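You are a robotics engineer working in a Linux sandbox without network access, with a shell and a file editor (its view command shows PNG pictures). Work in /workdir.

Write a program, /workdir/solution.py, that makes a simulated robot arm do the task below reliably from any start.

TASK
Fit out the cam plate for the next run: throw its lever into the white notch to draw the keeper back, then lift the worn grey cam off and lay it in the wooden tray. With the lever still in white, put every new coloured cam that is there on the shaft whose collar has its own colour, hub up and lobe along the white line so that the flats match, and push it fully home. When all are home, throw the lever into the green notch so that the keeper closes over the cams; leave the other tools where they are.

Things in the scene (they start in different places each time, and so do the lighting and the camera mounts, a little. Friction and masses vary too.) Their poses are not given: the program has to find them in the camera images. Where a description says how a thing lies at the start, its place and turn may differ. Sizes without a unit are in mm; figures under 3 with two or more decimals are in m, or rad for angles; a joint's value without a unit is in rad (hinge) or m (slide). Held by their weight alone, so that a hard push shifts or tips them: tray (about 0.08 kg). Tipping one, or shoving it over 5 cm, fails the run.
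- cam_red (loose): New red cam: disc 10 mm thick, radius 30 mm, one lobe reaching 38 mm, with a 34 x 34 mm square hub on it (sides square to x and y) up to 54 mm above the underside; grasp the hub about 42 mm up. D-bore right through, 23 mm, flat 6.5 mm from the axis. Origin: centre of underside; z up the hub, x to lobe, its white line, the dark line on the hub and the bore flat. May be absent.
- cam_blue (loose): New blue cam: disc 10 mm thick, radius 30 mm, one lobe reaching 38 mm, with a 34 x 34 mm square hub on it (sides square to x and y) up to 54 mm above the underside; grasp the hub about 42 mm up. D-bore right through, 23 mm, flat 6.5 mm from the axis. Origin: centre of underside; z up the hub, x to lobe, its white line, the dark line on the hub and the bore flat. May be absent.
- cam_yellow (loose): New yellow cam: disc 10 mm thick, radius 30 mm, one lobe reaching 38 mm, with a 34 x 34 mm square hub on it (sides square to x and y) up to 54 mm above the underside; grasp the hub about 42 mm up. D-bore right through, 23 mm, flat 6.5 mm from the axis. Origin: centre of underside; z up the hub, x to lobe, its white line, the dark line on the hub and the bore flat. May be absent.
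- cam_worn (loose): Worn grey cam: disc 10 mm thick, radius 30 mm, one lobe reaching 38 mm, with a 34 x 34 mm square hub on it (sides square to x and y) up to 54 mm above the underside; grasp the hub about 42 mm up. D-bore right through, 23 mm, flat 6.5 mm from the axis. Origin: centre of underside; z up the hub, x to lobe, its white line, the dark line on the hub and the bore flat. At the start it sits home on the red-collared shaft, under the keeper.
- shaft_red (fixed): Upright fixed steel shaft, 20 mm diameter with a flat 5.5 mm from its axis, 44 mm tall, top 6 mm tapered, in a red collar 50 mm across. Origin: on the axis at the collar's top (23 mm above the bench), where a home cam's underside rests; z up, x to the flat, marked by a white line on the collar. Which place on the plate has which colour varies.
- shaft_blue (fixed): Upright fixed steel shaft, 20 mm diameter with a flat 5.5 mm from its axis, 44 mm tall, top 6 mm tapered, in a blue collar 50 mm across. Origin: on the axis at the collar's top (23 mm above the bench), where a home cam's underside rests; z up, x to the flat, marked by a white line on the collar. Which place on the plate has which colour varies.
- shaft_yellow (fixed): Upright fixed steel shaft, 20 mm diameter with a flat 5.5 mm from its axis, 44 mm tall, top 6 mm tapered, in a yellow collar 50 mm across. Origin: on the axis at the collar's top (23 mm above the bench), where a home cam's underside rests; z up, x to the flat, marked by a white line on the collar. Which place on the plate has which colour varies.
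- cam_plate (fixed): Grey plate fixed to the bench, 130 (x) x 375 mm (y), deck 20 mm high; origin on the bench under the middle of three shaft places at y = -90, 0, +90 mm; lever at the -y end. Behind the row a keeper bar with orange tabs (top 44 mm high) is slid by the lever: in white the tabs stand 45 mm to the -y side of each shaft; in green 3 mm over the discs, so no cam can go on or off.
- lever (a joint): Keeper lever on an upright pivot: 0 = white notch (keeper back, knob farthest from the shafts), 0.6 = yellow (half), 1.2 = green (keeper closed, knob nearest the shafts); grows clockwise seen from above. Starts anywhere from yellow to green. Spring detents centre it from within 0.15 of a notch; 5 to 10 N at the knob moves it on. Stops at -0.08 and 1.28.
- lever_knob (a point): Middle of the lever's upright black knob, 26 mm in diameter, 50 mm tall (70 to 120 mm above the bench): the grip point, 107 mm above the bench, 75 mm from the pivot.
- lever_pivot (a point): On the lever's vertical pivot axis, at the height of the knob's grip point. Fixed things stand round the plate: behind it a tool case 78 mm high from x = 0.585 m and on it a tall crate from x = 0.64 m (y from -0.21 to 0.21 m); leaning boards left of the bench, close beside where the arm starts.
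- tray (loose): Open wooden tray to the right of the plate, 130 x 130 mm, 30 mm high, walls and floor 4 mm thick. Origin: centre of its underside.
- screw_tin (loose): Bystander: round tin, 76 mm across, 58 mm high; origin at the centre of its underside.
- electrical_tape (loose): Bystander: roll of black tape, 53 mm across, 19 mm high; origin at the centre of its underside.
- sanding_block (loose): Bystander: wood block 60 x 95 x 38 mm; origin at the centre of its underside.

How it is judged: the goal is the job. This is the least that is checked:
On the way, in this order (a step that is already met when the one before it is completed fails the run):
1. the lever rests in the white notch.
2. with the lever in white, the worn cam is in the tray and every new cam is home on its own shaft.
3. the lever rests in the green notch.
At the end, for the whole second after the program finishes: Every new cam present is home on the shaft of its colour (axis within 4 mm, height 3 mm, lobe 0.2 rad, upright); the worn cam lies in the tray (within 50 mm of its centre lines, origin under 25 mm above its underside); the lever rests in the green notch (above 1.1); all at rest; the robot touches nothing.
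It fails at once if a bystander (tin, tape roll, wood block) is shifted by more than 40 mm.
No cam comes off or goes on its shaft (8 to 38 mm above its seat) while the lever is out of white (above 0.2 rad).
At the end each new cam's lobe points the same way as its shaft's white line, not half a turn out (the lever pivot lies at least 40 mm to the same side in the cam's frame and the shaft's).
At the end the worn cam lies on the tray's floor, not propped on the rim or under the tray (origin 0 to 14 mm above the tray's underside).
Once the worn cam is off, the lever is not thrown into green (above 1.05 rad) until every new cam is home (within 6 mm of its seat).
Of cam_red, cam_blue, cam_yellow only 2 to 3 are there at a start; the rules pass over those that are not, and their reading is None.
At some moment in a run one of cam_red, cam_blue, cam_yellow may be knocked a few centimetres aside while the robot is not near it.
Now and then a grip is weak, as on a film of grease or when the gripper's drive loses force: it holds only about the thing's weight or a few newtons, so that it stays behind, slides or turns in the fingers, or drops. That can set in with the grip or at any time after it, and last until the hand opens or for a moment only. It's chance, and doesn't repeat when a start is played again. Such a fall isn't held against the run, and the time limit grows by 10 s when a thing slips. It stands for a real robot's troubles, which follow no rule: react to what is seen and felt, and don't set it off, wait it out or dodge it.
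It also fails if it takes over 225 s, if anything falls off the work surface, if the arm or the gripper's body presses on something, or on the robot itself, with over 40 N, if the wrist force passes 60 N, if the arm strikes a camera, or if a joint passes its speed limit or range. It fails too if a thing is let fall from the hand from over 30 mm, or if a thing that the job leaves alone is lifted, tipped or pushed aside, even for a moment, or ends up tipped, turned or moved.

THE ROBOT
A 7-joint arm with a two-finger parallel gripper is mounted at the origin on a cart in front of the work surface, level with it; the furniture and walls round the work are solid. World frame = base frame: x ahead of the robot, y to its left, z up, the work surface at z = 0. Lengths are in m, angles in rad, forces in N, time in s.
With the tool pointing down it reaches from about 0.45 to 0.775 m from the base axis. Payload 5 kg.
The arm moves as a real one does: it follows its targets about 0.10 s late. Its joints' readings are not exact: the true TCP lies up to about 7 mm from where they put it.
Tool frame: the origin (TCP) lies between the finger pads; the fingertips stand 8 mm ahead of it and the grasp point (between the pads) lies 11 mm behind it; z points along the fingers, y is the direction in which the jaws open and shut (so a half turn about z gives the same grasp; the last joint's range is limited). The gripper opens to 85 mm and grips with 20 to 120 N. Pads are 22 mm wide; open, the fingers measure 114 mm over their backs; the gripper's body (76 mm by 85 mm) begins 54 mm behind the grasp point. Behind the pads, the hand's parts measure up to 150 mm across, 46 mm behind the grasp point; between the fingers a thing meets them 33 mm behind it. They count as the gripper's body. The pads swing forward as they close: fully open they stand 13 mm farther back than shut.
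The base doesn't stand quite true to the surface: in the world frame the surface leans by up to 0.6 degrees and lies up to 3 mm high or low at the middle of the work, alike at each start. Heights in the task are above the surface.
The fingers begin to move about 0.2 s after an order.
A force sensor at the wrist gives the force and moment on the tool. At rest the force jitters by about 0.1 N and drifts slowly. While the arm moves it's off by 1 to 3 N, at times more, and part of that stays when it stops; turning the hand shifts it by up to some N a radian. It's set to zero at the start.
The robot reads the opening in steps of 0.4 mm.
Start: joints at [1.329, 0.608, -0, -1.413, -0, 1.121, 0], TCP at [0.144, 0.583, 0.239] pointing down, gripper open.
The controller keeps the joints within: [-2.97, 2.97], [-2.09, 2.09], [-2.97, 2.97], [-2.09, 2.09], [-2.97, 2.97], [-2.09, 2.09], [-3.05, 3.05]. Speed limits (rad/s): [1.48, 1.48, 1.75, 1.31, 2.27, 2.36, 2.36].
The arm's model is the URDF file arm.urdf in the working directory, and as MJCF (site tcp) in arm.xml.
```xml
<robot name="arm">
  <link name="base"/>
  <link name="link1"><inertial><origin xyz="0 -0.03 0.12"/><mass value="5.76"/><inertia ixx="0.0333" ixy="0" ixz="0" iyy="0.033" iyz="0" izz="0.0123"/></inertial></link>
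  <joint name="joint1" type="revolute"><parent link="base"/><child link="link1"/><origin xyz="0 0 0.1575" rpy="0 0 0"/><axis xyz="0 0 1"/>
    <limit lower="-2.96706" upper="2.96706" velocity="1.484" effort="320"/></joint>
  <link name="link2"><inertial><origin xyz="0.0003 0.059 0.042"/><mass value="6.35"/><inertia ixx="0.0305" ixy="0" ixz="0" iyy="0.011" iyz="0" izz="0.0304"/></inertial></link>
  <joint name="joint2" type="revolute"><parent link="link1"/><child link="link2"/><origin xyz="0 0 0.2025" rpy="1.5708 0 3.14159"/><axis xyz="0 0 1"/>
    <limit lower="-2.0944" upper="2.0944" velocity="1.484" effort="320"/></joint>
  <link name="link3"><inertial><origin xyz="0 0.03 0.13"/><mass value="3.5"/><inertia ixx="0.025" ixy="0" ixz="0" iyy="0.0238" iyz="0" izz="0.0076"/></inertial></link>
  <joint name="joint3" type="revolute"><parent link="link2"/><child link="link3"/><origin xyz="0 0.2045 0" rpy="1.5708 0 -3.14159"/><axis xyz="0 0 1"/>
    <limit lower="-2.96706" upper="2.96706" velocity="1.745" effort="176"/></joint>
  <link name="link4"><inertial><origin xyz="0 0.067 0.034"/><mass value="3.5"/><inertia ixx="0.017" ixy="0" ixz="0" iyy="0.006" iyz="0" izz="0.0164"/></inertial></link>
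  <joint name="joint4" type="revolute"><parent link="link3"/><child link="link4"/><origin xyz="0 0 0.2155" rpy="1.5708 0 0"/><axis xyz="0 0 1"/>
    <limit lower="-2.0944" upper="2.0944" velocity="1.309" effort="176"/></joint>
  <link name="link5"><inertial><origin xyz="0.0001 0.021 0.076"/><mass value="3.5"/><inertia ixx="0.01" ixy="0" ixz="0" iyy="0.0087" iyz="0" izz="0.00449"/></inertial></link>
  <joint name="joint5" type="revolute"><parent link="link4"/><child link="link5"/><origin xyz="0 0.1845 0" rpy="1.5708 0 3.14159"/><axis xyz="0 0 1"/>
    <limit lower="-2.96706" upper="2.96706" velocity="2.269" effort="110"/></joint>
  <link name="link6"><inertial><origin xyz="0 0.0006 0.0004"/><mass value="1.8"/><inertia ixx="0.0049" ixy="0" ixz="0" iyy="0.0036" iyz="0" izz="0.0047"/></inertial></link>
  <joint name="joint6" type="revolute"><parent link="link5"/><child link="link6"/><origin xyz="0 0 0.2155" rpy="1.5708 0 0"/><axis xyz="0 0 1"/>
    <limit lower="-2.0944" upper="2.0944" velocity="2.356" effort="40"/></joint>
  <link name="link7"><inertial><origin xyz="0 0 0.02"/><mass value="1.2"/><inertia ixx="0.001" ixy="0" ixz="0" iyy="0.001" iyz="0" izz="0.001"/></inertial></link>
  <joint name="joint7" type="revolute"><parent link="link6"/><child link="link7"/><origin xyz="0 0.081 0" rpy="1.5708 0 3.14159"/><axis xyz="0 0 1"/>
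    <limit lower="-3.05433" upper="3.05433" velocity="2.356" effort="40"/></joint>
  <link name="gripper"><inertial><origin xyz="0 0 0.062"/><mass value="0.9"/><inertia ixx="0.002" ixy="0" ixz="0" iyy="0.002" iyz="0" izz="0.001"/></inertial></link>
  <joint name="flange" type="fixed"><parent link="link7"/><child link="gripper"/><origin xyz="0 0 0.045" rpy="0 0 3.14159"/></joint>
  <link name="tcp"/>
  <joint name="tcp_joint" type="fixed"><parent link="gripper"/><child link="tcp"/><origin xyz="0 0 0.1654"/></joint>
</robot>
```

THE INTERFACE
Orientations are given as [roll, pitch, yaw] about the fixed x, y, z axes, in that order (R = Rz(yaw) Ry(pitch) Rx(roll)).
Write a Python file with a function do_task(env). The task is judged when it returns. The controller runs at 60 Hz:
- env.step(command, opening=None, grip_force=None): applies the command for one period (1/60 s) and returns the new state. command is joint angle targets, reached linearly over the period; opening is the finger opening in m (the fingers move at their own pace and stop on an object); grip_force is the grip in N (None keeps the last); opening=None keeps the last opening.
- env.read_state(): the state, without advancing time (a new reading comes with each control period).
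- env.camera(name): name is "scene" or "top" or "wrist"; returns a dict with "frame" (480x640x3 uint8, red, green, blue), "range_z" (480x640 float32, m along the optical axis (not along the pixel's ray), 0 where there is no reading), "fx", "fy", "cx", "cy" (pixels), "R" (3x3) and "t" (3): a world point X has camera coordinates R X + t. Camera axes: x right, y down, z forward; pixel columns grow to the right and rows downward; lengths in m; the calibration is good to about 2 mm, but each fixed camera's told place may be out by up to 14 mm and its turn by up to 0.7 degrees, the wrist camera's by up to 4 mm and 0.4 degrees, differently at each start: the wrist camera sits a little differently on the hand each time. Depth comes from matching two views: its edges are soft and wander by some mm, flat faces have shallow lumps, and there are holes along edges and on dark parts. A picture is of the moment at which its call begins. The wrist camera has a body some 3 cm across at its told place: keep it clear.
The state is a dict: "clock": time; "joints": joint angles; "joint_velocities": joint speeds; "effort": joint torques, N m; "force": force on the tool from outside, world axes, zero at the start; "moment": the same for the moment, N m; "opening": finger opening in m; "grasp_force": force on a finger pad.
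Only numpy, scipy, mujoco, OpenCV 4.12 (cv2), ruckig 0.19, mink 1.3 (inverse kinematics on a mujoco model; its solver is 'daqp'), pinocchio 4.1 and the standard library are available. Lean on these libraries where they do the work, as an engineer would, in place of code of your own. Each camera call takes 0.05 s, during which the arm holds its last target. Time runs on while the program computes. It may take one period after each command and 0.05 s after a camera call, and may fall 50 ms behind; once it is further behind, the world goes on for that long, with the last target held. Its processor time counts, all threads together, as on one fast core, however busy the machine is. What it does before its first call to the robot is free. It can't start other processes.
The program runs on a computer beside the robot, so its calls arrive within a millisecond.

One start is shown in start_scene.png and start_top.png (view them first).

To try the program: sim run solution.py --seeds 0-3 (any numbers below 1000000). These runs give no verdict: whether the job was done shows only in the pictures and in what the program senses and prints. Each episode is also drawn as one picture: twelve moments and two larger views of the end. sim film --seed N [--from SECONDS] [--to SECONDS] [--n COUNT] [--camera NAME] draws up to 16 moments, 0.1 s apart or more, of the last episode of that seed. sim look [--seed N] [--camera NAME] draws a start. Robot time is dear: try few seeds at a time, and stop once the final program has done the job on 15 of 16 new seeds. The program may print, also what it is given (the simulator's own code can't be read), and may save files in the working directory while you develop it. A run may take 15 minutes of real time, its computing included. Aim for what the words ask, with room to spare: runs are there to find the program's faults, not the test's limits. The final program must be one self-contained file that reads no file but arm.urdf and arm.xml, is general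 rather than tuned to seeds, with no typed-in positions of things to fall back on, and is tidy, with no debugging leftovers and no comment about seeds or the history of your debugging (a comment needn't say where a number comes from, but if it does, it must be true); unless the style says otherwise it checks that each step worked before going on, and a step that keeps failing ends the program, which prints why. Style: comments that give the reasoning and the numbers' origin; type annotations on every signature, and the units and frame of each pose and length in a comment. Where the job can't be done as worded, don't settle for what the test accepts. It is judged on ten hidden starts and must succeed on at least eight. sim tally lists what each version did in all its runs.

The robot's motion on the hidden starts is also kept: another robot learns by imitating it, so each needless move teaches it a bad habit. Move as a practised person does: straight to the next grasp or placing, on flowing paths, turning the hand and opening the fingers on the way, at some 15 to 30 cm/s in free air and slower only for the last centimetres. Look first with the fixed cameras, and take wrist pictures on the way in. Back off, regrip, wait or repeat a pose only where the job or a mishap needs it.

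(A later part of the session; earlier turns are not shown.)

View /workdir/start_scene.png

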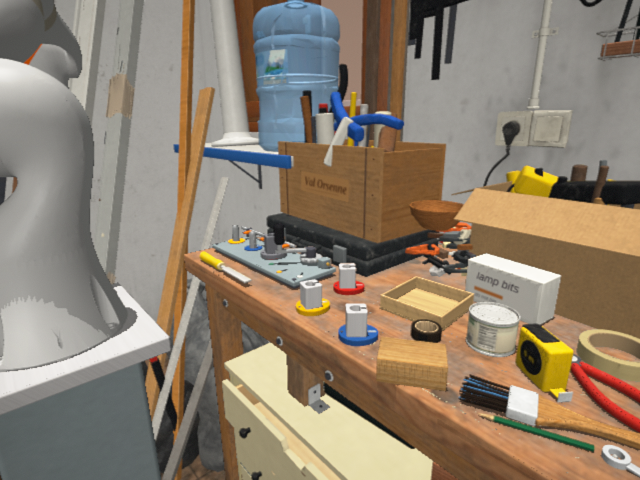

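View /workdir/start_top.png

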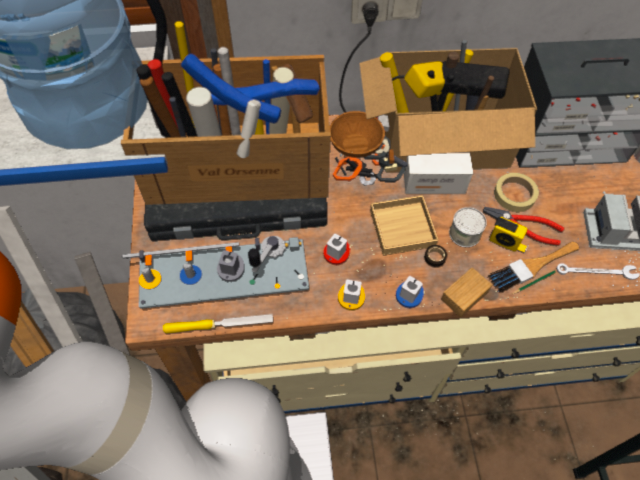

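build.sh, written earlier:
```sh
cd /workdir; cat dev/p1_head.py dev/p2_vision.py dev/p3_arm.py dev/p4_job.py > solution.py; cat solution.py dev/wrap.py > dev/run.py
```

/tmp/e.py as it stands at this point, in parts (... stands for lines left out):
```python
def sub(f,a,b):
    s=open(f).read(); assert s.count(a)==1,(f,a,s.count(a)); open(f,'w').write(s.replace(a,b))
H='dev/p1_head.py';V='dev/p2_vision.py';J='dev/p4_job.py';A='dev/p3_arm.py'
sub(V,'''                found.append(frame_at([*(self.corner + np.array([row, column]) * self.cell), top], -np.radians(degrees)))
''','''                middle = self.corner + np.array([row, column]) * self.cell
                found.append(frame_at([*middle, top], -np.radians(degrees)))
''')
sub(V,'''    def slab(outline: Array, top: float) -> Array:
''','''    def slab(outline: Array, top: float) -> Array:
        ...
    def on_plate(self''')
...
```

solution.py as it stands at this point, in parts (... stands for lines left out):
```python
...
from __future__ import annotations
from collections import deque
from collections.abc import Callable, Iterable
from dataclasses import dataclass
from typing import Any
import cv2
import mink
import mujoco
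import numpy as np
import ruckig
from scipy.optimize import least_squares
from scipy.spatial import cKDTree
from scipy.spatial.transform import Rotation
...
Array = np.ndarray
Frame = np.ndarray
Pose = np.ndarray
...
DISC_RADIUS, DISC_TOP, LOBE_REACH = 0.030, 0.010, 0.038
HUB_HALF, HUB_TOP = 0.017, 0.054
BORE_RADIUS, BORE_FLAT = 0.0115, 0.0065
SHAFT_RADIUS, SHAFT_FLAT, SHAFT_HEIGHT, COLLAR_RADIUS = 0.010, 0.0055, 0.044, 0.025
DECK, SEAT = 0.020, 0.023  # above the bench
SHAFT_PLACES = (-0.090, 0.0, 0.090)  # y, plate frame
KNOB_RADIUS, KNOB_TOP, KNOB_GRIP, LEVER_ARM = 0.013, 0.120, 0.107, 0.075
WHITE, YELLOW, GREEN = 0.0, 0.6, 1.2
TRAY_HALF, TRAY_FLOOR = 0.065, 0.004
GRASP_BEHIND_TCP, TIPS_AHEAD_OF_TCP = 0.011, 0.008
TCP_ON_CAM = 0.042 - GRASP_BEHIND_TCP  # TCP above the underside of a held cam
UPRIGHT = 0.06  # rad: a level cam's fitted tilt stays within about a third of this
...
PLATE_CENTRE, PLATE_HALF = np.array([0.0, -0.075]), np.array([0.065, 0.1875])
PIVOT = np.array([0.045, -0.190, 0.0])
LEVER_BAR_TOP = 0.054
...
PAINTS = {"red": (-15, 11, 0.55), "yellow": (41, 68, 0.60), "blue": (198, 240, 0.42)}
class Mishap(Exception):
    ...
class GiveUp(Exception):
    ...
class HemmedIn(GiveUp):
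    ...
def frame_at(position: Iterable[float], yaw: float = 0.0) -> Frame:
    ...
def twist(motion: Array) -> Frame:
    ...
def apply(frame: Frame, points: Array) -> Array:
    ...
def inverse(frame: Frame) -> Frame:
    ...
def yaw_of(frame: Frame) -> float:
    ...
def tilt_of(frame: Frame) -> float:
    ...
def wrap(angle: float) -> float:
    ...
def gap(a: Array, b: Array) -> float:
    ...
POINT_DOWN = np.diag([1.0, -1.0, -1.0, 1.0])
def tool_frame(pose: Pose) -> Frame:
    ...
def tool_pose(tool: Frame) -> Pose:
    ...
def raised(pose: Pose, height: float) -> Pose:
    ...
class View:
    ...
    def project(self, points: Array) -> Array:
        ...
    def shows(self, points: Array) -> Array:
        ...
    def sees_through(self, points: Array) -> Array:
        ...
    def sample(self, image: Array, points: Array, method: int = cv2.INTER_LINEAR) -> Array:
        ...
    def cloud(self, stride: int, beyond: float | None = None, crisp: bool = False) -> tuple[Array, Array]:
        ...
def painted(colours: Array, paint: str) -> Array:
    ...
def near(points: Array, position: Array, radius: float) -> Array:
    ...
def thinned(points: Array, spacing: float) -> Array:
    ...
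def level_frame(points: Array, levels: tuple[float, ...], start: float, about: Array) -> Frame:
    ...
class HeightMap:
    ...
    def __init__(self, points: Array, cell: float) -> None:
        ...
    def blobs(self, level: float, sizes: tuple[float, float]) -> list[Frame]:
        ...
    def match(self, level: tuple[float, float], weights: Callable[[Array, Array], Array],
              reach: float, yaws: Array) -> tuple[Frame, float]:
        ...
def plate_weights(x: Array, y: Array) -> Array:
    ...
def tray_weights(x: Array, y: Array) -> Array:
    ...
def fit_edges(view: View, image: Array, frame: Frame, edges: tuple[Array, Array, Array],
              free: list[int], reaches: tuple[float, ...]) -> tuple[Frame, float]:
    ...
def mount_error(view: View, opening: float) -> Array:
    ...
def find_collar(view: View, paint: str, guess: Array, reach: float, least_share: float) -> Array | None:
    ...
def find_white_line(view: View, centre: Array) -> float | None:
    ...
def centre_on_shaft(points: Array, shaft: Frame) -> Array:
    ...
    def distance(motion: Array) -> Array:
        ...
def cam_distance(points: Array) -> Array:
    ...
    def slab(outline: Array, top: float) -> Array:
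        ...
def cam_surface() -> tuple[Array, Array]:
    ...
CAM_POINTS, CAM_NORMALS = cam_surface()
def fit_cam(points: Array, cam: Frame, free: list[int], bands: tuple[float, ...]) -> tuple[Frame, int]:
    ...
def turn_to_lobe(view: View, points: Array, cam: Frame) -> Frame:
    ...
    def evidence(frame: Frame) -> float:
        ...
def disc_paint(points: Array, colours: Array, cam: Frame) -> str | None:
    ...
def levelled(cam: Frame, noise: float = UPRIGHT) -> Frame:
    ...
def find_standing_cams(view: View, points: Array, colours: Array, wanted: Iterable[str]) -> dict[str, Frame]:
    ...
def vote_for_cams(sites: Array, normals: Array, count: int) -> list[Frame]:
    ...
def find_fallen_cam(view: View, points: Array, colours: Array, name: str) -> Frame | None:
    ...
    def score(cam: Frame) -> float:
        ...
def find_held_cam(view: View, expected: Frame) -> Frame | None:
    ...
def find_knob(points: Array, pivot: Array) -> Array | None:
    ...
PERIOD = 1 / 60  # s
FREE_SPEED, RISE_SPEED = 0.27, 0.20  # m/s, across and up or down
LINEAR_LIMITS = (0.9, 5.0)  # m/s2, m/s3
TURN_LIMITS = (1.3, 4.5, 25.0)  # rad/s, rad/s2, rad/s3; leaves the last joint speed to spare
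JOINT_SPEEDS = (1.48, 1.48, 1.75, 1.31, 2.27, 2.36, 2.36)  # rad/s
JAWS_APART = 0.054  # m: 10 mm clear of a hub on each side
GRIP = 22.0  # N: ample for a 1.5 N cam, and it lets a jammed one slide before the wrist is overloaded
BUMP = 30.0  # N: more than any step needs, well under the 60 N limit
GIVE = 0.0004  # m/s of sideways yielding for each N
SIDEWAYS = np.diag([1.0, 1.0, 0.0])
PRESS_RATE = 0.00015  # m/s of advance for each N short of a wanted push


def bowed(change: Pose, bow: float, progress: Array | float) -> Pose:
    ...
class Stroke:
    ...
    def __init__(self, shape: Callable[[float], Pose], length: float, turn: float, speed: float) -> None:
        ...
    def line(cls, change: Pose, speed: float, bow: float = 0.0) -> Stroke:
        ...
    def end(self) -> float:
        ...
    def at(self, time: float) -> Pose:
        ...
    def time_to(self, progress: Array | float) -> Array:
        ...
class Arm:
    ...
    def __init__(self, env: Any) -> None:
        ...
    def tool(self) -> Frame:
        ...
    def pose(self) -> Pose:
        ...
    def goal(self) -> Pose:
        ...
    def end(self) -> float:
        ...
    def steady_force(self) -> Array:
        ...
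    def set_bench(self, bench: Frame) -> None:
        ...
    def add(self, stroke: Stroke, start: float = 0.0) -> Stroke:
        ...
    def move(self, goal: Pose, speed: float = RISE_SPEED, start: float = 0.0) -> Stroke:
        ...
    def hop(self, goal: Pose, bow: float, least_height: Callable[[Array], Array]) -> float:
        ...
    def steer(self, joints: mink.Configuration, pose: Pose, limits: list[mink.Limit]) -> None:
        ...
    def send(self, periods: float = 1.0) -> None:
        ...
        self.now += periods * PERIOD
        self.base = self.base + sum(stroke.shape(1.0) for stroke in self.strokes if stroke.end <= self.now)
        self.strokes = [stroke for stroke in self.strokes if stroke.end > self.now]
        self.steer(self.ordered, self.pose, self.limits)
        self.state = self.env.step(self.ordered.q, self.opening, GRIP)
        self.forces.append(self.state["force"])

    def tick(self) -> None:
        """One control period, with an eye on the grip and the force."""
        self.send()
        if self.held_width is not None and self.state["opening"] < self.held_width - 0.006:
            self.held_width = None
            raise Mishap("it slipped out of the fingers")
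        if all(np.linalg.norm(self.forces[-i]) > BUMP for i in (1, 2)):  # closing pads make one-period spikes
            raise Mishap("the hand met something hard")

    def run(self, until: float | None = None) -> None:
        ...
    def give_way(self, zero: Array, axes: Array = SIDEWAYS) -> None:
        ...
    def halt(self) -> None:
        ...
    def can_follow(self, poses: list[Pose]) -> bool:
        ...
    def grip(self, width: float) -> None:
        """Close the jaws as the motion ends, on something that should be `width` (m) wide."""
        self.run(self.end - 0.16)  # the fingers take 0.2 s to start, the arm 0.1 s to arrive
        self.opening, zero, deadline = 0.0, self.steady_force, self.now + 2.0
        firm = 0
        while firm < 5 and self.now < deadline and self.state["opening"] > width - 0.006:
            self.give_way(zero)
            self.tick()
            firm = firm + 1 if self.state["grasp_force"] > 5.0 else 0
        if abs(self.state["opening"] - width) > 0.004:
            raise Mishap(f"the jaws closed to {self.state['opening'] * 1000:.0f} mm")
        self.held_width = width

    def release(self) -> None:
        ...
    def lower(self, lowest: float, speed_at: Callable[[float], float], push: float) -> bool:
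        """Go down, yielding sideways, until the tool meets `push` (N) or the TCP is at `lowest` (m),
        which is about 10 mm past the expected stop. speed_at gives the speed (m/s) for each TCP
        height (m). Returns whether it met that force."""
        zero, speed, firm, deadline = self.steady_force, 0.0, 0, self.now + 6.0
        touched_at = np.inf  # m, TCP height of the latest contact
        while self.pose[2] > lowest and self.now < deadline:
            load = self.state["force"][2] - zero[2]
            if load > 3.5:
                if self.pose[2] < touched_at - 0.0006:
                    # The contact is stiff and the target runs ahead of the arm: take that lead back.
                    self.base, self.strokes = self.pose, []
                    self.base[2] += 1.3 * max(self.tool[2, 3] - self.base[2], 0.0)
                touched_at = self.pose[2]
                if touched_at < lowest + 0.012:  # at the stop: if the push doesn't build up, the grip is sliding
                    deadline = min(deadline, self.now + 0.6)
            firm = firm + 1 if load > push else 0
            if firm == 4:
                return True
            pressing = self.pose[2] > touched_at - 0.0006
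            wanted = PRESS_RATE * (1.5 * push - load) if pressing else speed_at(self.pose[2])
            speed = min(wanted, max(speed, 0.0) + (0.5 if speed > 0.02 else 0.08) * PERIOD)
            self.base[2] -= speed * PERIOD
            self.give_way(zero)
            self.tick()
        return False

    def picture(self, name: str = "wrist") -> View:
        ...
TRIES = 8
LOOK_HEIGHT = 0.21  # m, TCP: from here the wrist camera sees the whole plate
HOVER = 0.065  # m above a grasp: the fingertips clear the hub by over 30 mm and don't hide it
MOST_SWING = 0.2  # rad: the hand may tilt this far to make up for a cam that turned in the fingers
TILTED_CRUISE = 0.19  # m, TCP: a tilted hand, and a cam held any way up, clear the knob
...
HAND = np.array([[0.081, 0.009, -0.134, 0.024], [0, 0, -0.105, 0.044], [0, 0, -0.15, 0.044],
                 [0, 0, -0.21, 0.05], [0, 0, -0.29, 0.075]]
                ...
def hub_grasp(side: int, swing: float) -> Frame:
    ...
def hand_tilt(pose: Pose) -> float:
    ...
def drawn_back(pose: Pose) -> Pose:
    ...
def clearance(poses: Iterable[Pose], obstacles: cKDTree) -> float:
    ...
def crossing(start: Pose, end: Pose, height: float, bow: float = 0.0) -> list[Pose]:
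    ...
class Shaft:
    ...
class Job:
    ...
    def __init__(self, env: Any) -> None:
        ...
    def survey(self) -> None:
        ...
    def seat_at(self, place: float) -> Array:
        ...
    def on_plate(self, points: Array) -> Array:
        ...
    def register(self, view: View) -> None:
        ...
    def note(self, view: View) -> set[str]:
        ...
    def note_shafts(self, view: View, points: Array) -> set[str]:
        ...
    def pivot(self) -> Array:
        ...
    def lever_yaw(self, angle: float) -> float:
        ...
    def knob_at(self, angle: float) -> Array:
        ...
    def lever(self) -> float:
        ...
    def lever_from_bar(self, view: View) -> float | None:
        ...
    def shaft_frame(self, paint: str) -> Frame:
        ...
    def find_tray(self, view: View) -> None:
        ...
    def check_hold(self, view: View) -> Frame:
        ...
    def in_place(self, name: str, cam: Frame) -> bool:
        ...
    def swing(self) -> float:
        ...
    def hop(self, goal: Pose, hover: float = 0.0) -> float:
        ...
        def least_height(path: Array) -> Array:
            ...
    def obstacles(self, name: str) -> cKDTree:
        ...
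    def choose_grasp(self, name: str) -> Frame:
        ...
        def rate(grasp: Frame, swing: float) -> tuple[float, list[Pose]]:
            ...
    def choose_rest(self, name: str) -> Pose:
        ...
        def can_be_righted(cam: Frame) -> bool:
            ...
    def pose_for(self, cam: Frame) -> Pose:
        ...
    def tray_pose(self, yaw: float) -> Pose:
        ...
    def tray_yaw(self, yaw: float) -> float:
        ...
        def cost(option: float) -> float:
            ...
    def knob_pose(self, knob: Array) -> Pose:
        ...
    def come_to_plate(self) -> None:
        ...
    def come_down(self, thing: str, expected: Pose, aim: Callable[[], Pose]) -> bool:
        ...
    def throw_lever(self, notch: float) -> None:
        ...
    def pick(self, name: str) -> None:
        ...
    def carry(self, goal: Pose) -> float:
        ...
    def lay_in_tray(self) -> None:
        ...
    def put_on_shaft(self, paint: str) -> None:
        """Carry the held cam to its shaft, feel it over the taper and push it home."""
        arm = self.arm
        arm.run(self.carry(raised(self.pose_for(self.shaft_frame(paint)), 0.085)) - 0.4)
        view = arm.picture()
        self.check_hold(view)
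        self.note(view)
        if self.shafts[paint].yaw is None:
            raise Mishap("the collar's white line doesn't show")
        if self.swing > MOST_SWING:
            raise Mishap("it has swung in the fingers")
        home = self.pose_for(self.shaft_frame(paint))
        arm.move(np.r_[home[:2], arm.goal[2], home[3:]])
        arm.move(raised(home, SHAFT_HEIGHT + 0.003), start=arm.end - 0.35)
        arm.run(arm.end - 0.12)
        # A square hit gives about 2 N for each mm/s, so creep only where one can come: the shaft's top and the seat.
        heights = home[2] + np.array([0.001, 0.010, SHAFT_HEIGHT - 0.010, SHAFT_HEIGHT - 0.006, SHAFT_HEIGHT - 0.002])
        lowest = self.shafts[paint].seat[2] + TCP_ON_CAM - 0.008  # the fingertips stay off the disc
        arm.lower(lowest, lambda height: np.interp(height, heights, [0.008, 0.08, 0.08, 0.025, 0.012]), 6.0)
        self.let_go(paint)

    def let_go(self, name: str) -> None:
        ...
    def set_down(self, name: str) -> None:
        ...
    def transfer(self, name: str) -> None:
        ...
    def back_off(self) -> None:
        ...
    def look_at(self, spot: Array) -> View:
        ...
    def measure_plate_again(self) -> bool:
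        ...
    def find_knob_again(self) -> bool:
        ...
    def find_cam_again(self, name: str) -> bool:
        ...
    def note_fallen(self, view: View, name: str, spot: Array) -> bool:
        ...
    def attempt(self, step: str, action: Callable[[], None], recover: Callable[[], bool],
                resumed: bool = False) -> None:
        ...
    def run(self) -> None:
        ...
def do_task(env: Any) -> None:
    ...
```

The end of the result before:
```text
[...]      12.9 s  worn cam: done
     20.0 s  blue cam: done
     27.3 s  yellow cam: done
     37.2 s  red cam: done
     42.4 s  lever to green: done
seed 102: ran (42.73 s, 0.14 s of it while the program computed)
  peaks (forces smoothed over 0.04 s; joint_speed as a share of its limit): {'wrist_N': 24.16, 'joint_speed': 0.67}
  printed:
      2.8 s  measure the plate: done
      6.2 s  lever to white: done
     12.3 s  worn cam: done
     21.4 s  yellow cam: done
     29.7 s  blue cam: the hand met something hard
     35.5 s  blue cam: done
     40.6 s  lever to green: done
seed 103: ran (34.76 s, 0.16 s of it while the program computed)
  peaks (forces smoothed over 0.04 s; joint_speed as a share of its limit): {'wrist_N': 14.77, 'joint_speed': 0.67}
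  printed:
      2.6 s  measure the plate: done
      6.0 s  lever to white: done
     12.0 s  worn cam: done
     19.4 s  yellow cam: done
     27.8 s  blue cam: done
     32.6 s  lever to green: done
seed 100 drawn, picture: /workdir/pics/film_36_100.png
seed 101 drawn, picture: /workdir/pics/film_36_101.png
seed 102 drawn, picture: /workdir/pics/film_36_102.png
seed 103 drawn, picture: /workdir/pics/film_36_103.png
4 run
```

```bash
cd /workdir && cat > dev/ends.py <<'E'
import cv2,sys,glob,numpy as np,os
r=[]
for s in sys.argv[1:]:
    f=max(glob.glob(f'pics/film_*_{s}.png'),key=os.path.getmtime);im=cv2.imread(f)[675:].copy();cv2.putText(im,s,(10,60),0,1.2,(0,255,255),2);r.append(cv2.resize(im,None,fx=.85,fy=.85,interpolation=cv2.INTER_AREA))
while len(r)%2: r.append(r[0]*0)
cv2.imwrite('pics/e.png',np.vstack([np.hstack(r[i:i+2]) for i in range(0,len(r),2)]))
E
python3 dev/ends.py 100 101 102 103; sim film --seed 102 --from 27.5 --to 31 --n 16 --camera wrist
```

View /workdir/pics/e.png

```text
picture: /workdir/pics/part_3_102.png
```

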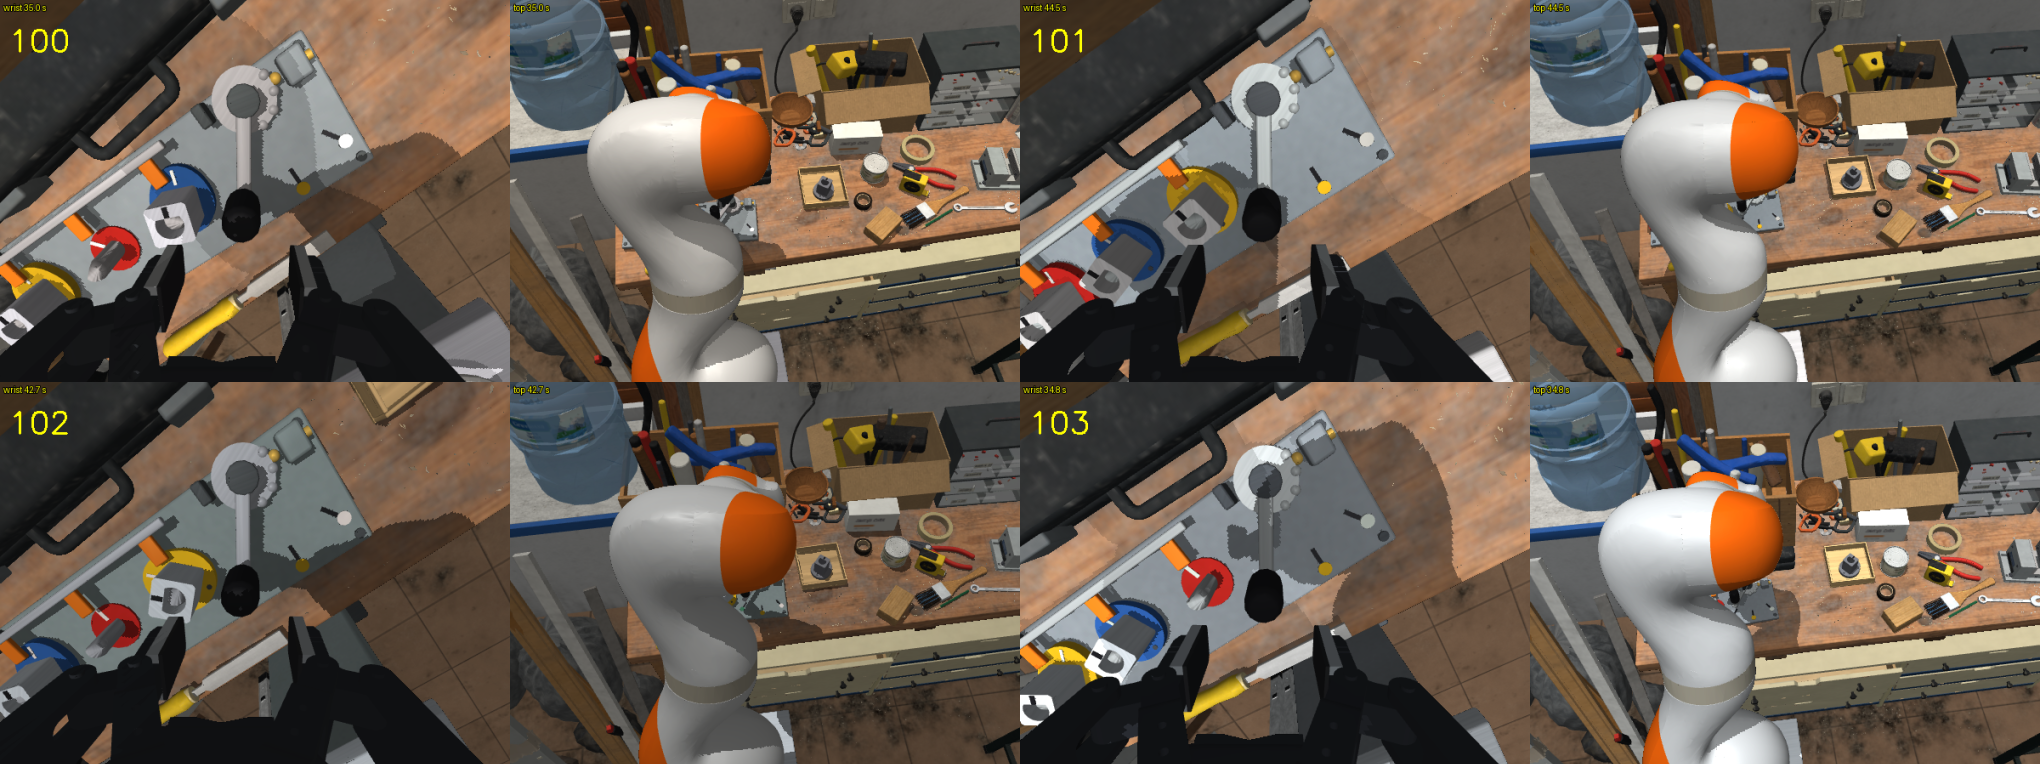

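View /workdir/pics/part_3_102.png

```bash
cd /workdir && sim run dev/run.py --seeds 102 2>&1 | cut -c1-220
```

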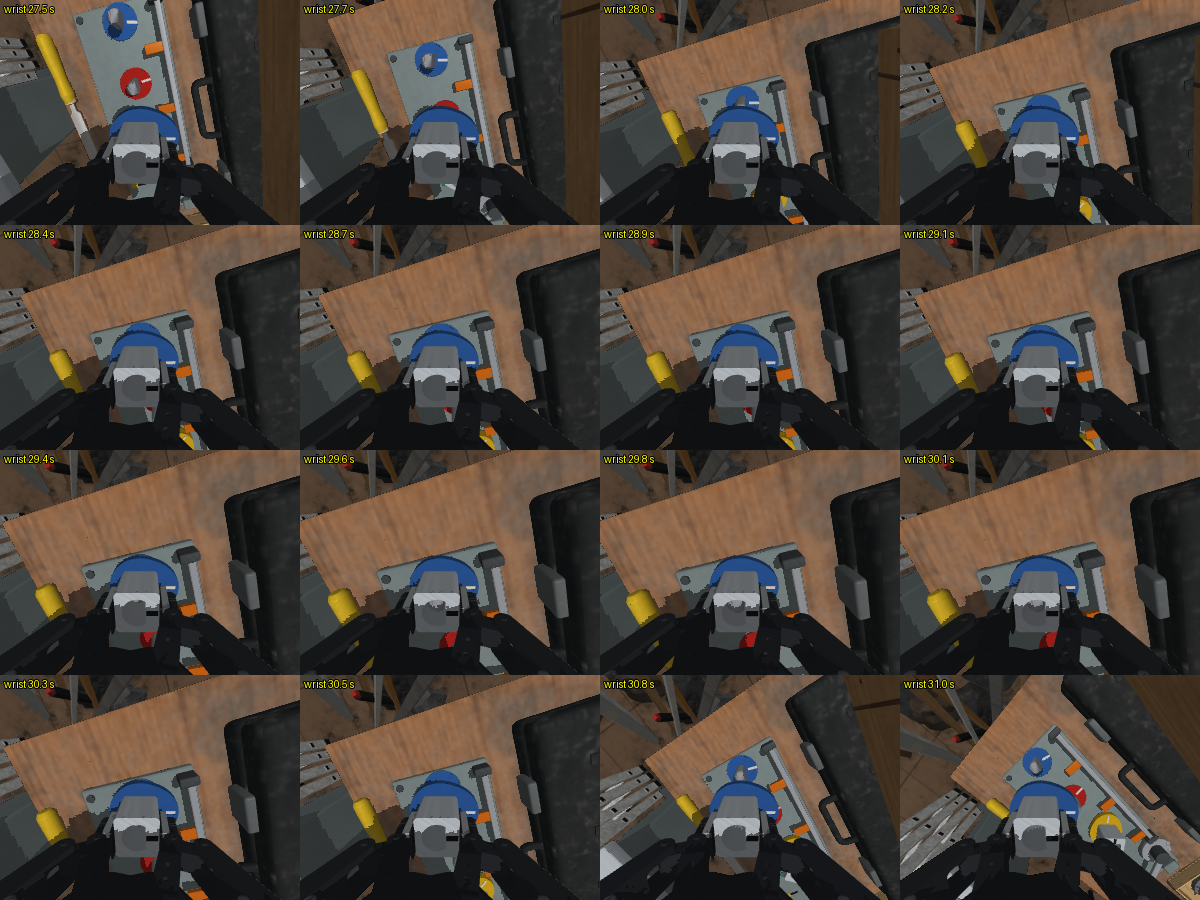

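```text
seed 102: ran (41.99 s, 0.19 s of it while the program computed)
  peaks (forces smoothed over 0.04 s; joint_speed as a share of its limit): {'wrist_N': 20.5, 'joint_speed': 0.67}
  printed:
        . 2.8 #2 40ms knob 1.218 r75.2; shaft blue [484.3 148.1  23. ] -0.280; shaft yellow [477.1 -32.   23. ] 0.748; worn [480.7  58.   22.8] 0.099
      2.8 s  measure the plate: done
        . 3.6 #3 48ms knob 1.196 r74.2; shaft yellow [475.4 -32.8  21.9] 0.758; worn [479.   57.4  21.9] 0.073; yellow [ 414.1 -261.    -0.7] -0.441
        . bar 0.01701303232509843
      6.2 s  lever to white: done
        . grasp worn [ 0.48  0.06  0.05  0.07 -0.    0.  ] swing 0.00 10ms
        . 8.0 #5 40ms shaft blue [483.5 148.9  22.8] -0.281; shaft yellow [476.7 -31.   22.7] 0.752; worn [479.8  58.8  22.7] 0.069
        . bow 0.015
      9.3 s  worn cam: it slipped out of the fingers
        . 9.9 #6 44ms shaft blue [483.6 149.1  23.1] -0.279; shaft yellow [477.  -31.2  22.8] 0.753; worn [480.1  57.9  22.8] 0.094
        . grasp worn [ 0.48  0.06  0.05  0.09 -0.    0.  ] swing 0.00 16ms
        . 10.0 #7 44ms shaft blue [483.4 149.   23. ] -0.279; shaft yellow [477.3 -31.3  22.8] 0.754; worn [480.2  58.   22.9] 0.082
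        . bow 0.015
        . 12.9 #8 held [-0.1 -0.1 31.3] at [ 521.6 -250.3  132.6] yaw -0.555 tilt 0.000
        . 12.9 #8 8ms 
        . 14.3 #9 held [-0.2 -0.3 31.2] at [ 538.  -318.5    1.9] yaw -0.700 tilt 0.000
     14.6 s  worn cam: done
        . grasp yellow [ 0.41 -0.26  0.03 -0.44 -0.    0.  ] swing 0.00 8ms
        . 16.2 #10 20ms yellow [ 444.8 -232.1   -1.8] -0.682
        . grasp yellow [ 0.44 -0.23  0.03  0.89 -0.    0.  ] swing 0.00 9ms
        . 18.2 #11 24ms yellow [ 444.7 -232.1   -1.7] -0.659
     19.5 s  yellow cam: it slipped out of the fingers
        . 20.1 #12 24ms yellow [ 444.8 -232.2   -1.6] -0.609
        . grasp yellow [ 0.44 -0.23  0.03  0.96 -0.    0.  ] swing 0.00 8ms
        . 20.4 #13 24ms yellow [ 444.6 -232.1   -1.5] -0.648
        . 23.4 #14 held [ 0.9 -0.  31.1] at [470.7 -70.3 133.9] yaw 0.477 tilt 0.000
        . 23.4 #14 24ms shaft red [479.3  57.3  22.3] 0.068; shaft yellow [475.7 -32.7  22.2] 0.744
        . 25.6 #15 held [ 0.9 -0.5 31.1] at [475.3 -32.8  22.2] yaw 0.744 tilt 0.000
     25.9 s  yellow cam: done
        . grasp blue [ 0.5  -0.46  0.03  1.53 -0.    0.  ] swing 0.00 8ms
        . 28.1 #16 24ms blue [ 488.2 -463.    -2.2] -0.258
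        . grasp blue [ 0.49 -0.46  0.03  1.31 -0.    0.  ] swing 0.00 8ms
        . 28.6 #17 20ms blue [ 487.6 -462.7   -2.4] -0.230
        . 32.2 #18 held [ 0.7 -0.1 31. ] at [482.7  91.3 134. ] yaw -0.275 tilt 0.000
        . 32.2 #18 20ms shaft blue [484.2 148.8  23.1] -0.289
        . 34.4 #19 held [ 0.7 -0.6 30.9] at [483.8 149.   23.5] yaw -0.289 tilt 0.000
     34.7 s  blue cam: done
        . 37.2 #20 12ms knob 0.013 r77.5
        . bar 1.1567927415618748
     39.8 s  lever to green: done
    log 154900 plate [480.7  58.    0. ] yaw -0.040 tilt 0.000 tray [ 550.  -318.8   -1.8] yaw 0.000 tilt 0.000 mount [-1.   0.8 -3.5]
seed 102 drawn, picture: /workdir/pics/film_37_102.png
1 run
```

```bash
cd /workdir && cat > /tmp/e.py <<'E'
def sub(f,a,b):
    s=open(f).read(); assert s.count(a)==1,(f,a,s.count(a)); open(f,'w').write(s.replace(a,b))
J='dev/p4_job.py';A='dev/p3_arm.py'
sub(A,'''    def tick(self) -> None:
        """One control period, with an eye on the grip and the force."""''','''    def tick(self, most: float = BUMP) -> None:
        """One control period, with an eye on the grip and on a force above `most` (N)."""''')
sub(A,"> BUMP for i in","> most for i in")
sub(A,'''            self.give_way(zero)
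            self.tick()
        return False''','''            self.give_way(zero)
            self.tick(1.5 * BUMP)  # a contact is expected here, and its first jolt is already being eased
        return False''')
sub(A,"# N: more than any step needs,","# N: more than any step needs for long,")
sub(J,"np.array([0.001, 0.010, SHAFT_HEIGHT - 0.010,","np.array([0.002, 0.013, SHAFT_HEIGHT - 0.010,")
E
python3 /tmp/e.py && sh dev/build.sh && md5sum solution.py && sim run solution.py --seeds 104-107 2>&1 | cut -c1-200 && python3 dev/ends.py 104 105 106 107
```

View /workdir/pics/e.png

```text
9cea25a478bef88ec807b272957bed11  solution.py
seed 104: ran (37.01 s, 0.16 s of it while the program computed)
  peaks (forces smoothed over 0.04 s; joint_speed as a share of its limit): {'wrist_N': 15.02, 'joint_speed': 0.64}
  printed:
      2.6 s  measure the plate: done
      5.5 s  lever to white: done
     11.8 s  worn cam: done
     19.7 s  blue cam: done
     30.0 s  red cam: done
     34.9 s  lever to green: done
seed 105: ran (34.1 s, 0.13 s of it while the program computed)
  peaks (forces smoothed over 0.04 s; joint_speed as a share of its limit): {'wrist_N': 13.53, 'joint_speed': 0.75}
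  printed:
      2.7 s  measure the plate: done
      5.6 s  lever to white: done
     11.3 s  worn cam: done
     18.4 s  blue cam: done
     26.8 s  yellow cam: done
     31.9 s  lever to green: done
seed 106: ran (34.6 s, 0.15 s of it while the program computed)
  peaks (forces smoothed over 0.04 s; joint_speed as a share of its limit): {'wrist_N': 11.57, 'joint_speed': 0.78}
  printed:
      2.7 s  measure the plate: done
      6.0 s  lever to white: done
     12.6 s  worn cam: done
     19.4 s  yellow cam: done
     27.3 s  blue cam: done
     32.5 s  lever to green: done
seed 107: ran (34.53 s, 0.16 s of it while the program computed)
  peaks (forces smoothed over 0.04 s; joint_speed as a share of its limit): {'wrist_N': 13.85, 'joint_speed': 0.67}
  printed:
      2.8 s  measure the plate: done
      6.1 s  lever to white: done
     12.5 s  worn cam: done
     20.1 s  yellow cam: done
     27.9 s  red cam: done
     32.4 s  lever to green: done
seed 104 drawn, picture: /workdir/pics/film_41_104.png
seed 105 drawn, picture: /workdir/pics/film_41_105.png
seed 106 drawn, picture: /workdir/pics/film_41_106.png
seed 107 drawn, picture: /workdir/pics/film_41_107.png
4 run
```

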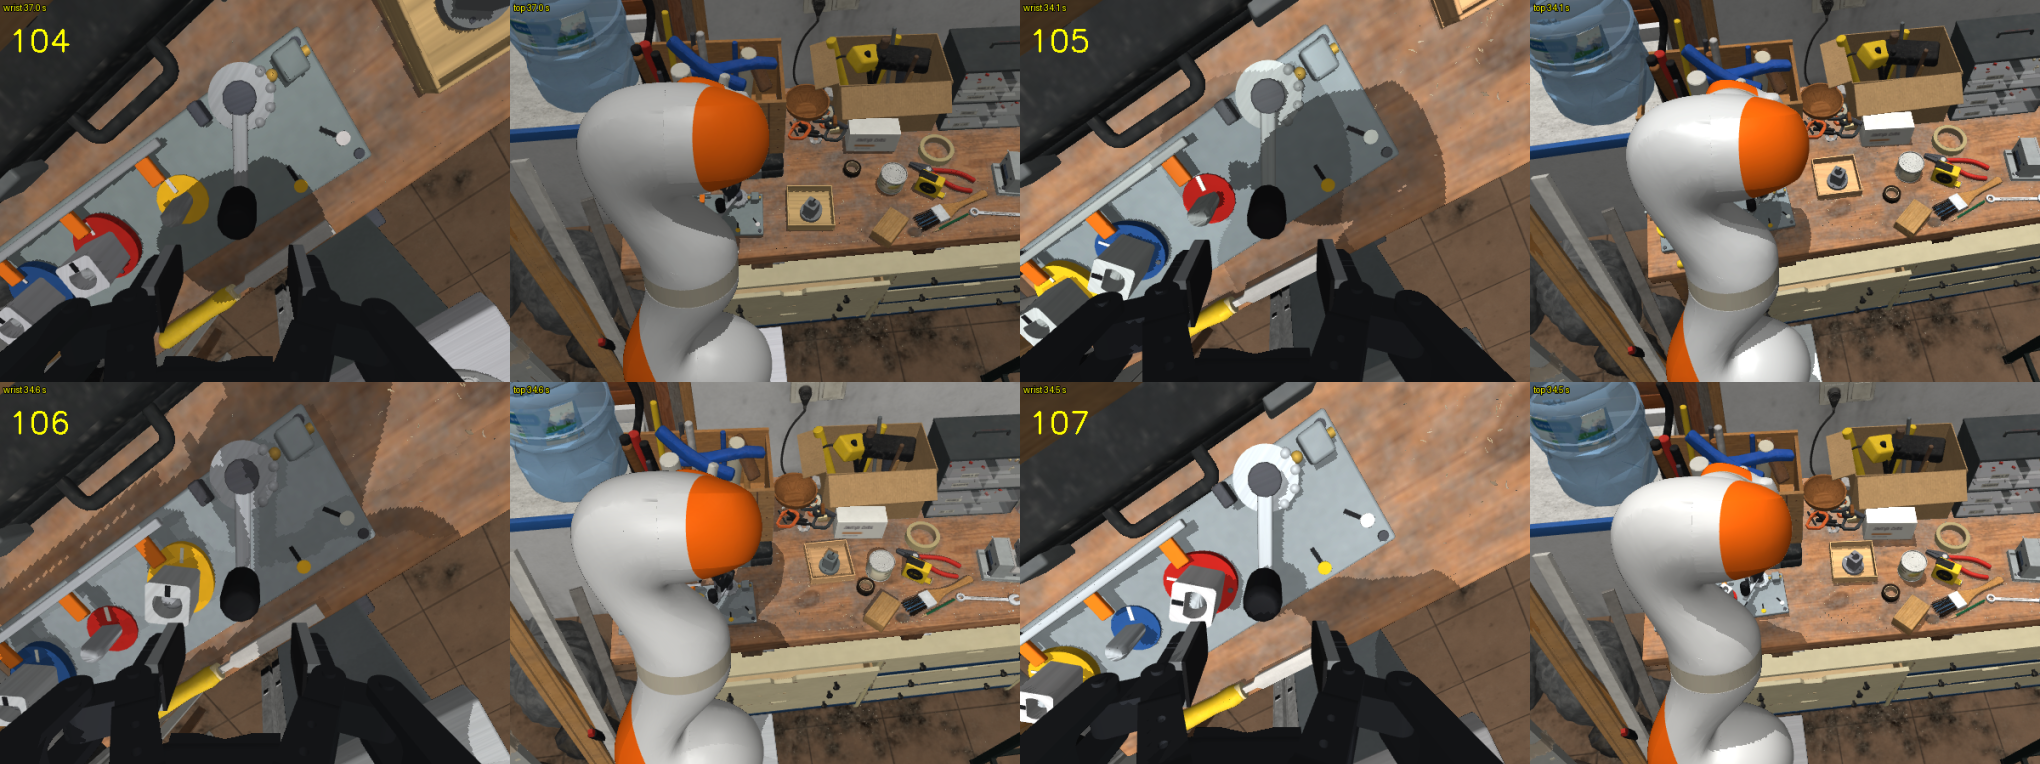

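```bash
cd /workdir && sim run solution.py --seeds 108-111 2>&1 | cut -c1-200 && python3 dev/ends.py 108 109 110 111
```

View /workdir/pics/e.png

```text
seed 108: ran (32.81 s, 0.16 s of it while the program computed)
  peaks (forces smoothed over 0.04 s; joint_speed as a share of its limit): {'wrist_N': 12.0, 'joint_speed': 0.67}
  printed:
      2.7 s  measure the plate: done
      5.5 s  lever to white: done
     11.4 s  worn cam: done
     18.8 s  blue cam: done
     26.2 s  red cam: done
     30.7 s  lever to green: done
seed 109: ran (42.93 s, 0.18 s of it while the program computed)
  peaks (forces smoothed over 0.04 s; joint_speed as a share of its limit): {'wrist_N': 18.61, 'joint_speed': 0.71}
  printed:
      2.8 s  measure the plate: done
      6.2 s  lever to white: done
     12.0 s  worn cam: done
     20.4 s  blue cam: done
     28.6 s  yellow cam: done
     36.3 s  red cam: done
     40.8 s  lever to green: done
seed 110: ran (42.77 s, 0.17 s of it while the program computed)
  peaks (forces smoothed over 0.04 s; joint_speed as a share of its limit): {'wrist_N': 15.5, 'joint_speed': 0.73}
  printed:
      2.8 s  measure the plate: done
      6.1 s  lever to white: done
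     12.6 s  worn cam: done
     19.7 s  yellow cam: done
     27.5 s  blue cam: done
     35.8 s  red cam: done
     40.6 s  lever to green: done
seed 111: ran (35.68 s, 0.15 s of it while the program computed)
  peaks (forces smoothed over 0.04 s; joint_speed as a share of its limit): {'wrist_N': 13.17, 'joint_speed': 0.64}
  printed:
      2.8 s  measure the plate: done
      5.5 s  lever to white: done
     12.8 s  worn cam: done
     20.0 s  yellow cam: done
     28.6 s  blue cam: done
     33.5 s  lever to green: done
seed 108 drawn, picture: /workdir/pics/film_45_108.png
seed 109 drawn, picture: /workdir/pics/film_45_109.png
seed 110 drawn, picture: /workdir/pics/film_45_110.png
seed 111 drawn, picture: /workdir/pics/film_45_111.png
4 run
```

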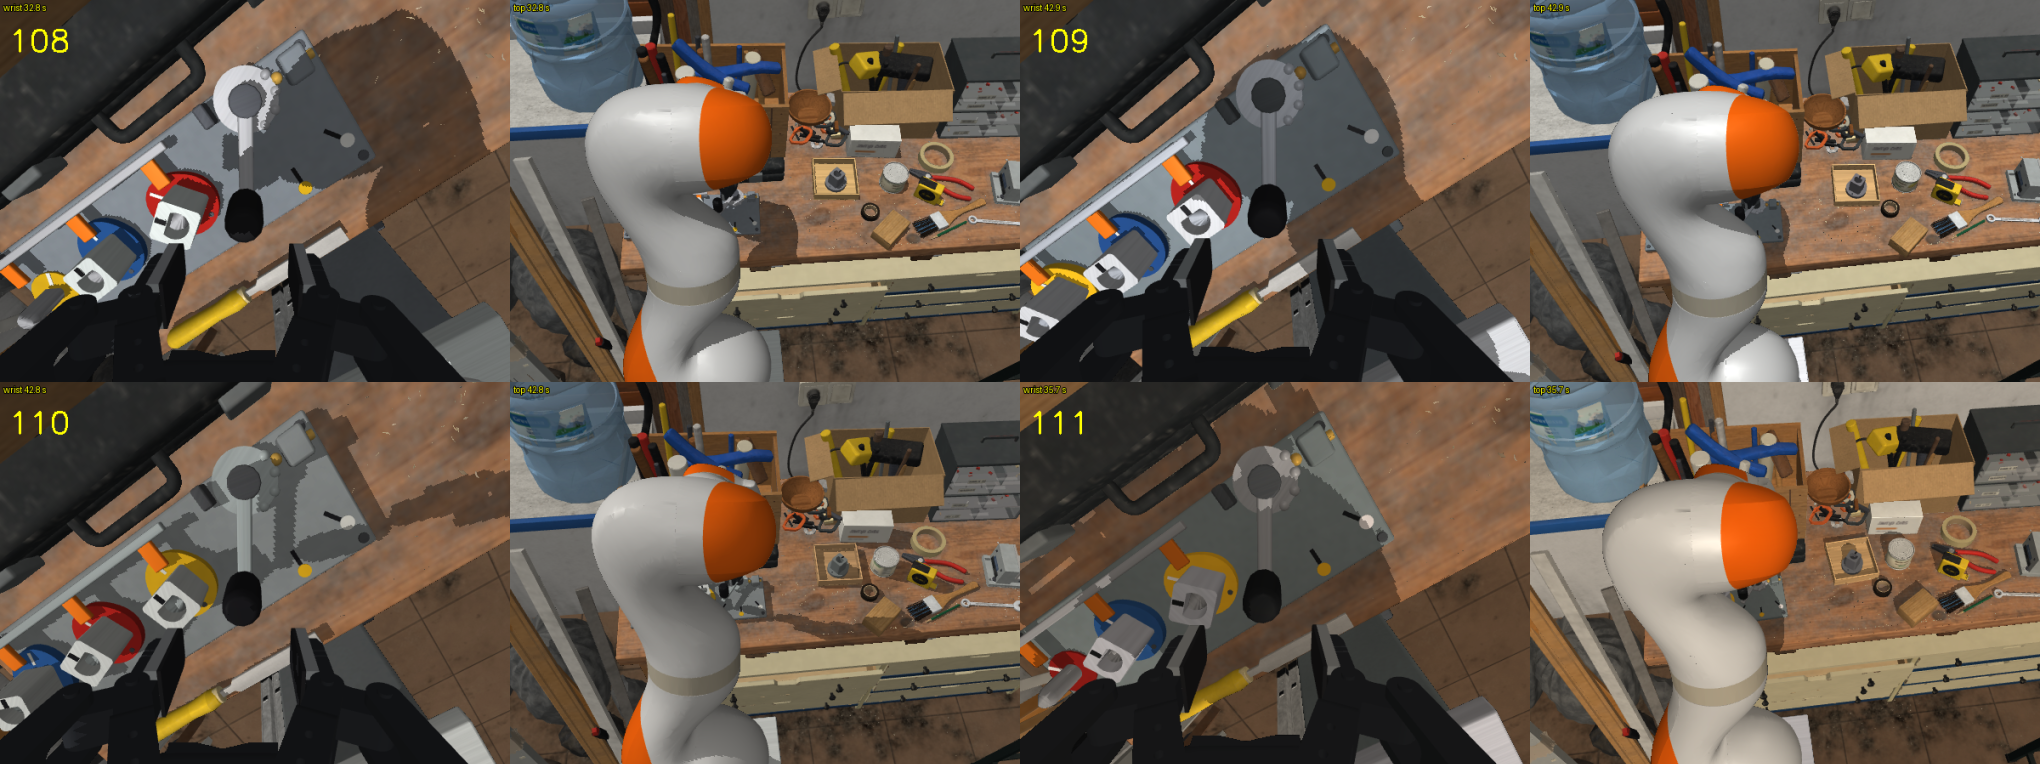

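```bash
cd /workdir && sim run solution.py --seeds 112-115 2>&1 | cut -c1-200 && python3 dev/ends.py 112 113 114 115
```

View /workdir/pics/e.png

```text
seed 112: ran (33.97 s, 0.15 s of it while the program computed)
  peaks (forces smoothed over 0.04 s; joint_speed as a share of its limit): {'wrist_N': 17.69, 'joint_speed': 0.73}
  printed:
      2.6 s  measure the plate: done
      5.5 s  lever to white: done
     12.1 s  worn cam: done
     19.5 s  blue cam: done
     27.3 s  yellow cam: done
     31.8 s  lever to green: done
seed 113: ran (42.85 s, 0.15 s of it while the program computed)
  peaks (forces smoothed over 0.04 s; joint_speed as a share of its limit): {'wrist_N': 15.28, 'joint_speed': 0.65}
  printed:
      2.7 s  measure the plate: done
      5.6 s  lever to white: done
     12.9 s  worn cam: done
     20.4 s  yellow cam: done
     27.5 s  blue cam: done
     35.6 s  red cam: done
     40.7 s  lever to green: done
seed 114: ran (35.48 s, 0.18 s of it while the program computed)
  peaks (forces smoothed over 0.04 s; joint_speed as a share of its limit): {'wrist_N': 15.16, 'joint_speed': 0.7}
  printed:
      2.8 s  measure the plate: done
      5.6 s  lever to white: done
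     12.0 s  worn cam: done
     20.0 s  yellow cam: done
     28.5 s  blue cam: done
     33.3 s  lever to green: done
seed 115: ran (57.81 s, 0.19 s of it while the program computed)
  peaks (forces smoothed over 0.04 s; joint_speed as a share of its limit): {'wrist_N': 17.16, 'joint_speed': 0.66}
  printed:
      2.9 s  measure the plate: done
      6.3 s  lever to white: done
     13.6 s  worn cam: done
     21.0 s  blue cam: done
     28.7 s  yellow cam: done
     39.7 s  red cam: it had to be set down for a better grasp
     50.5 s  red cam: done
     55.7 s  lever to green: done
seed 112 drawn, picture: /workdir/pics/film_49_112.png
seed 113 drawn, picture: /workdir/pics/film_49_113.png
seed 114 drawn, picture: /workdir/pics/film_49_114.png
seed 115 drawn, picture: /workdir/pics/film_49_115.png
4 run
```

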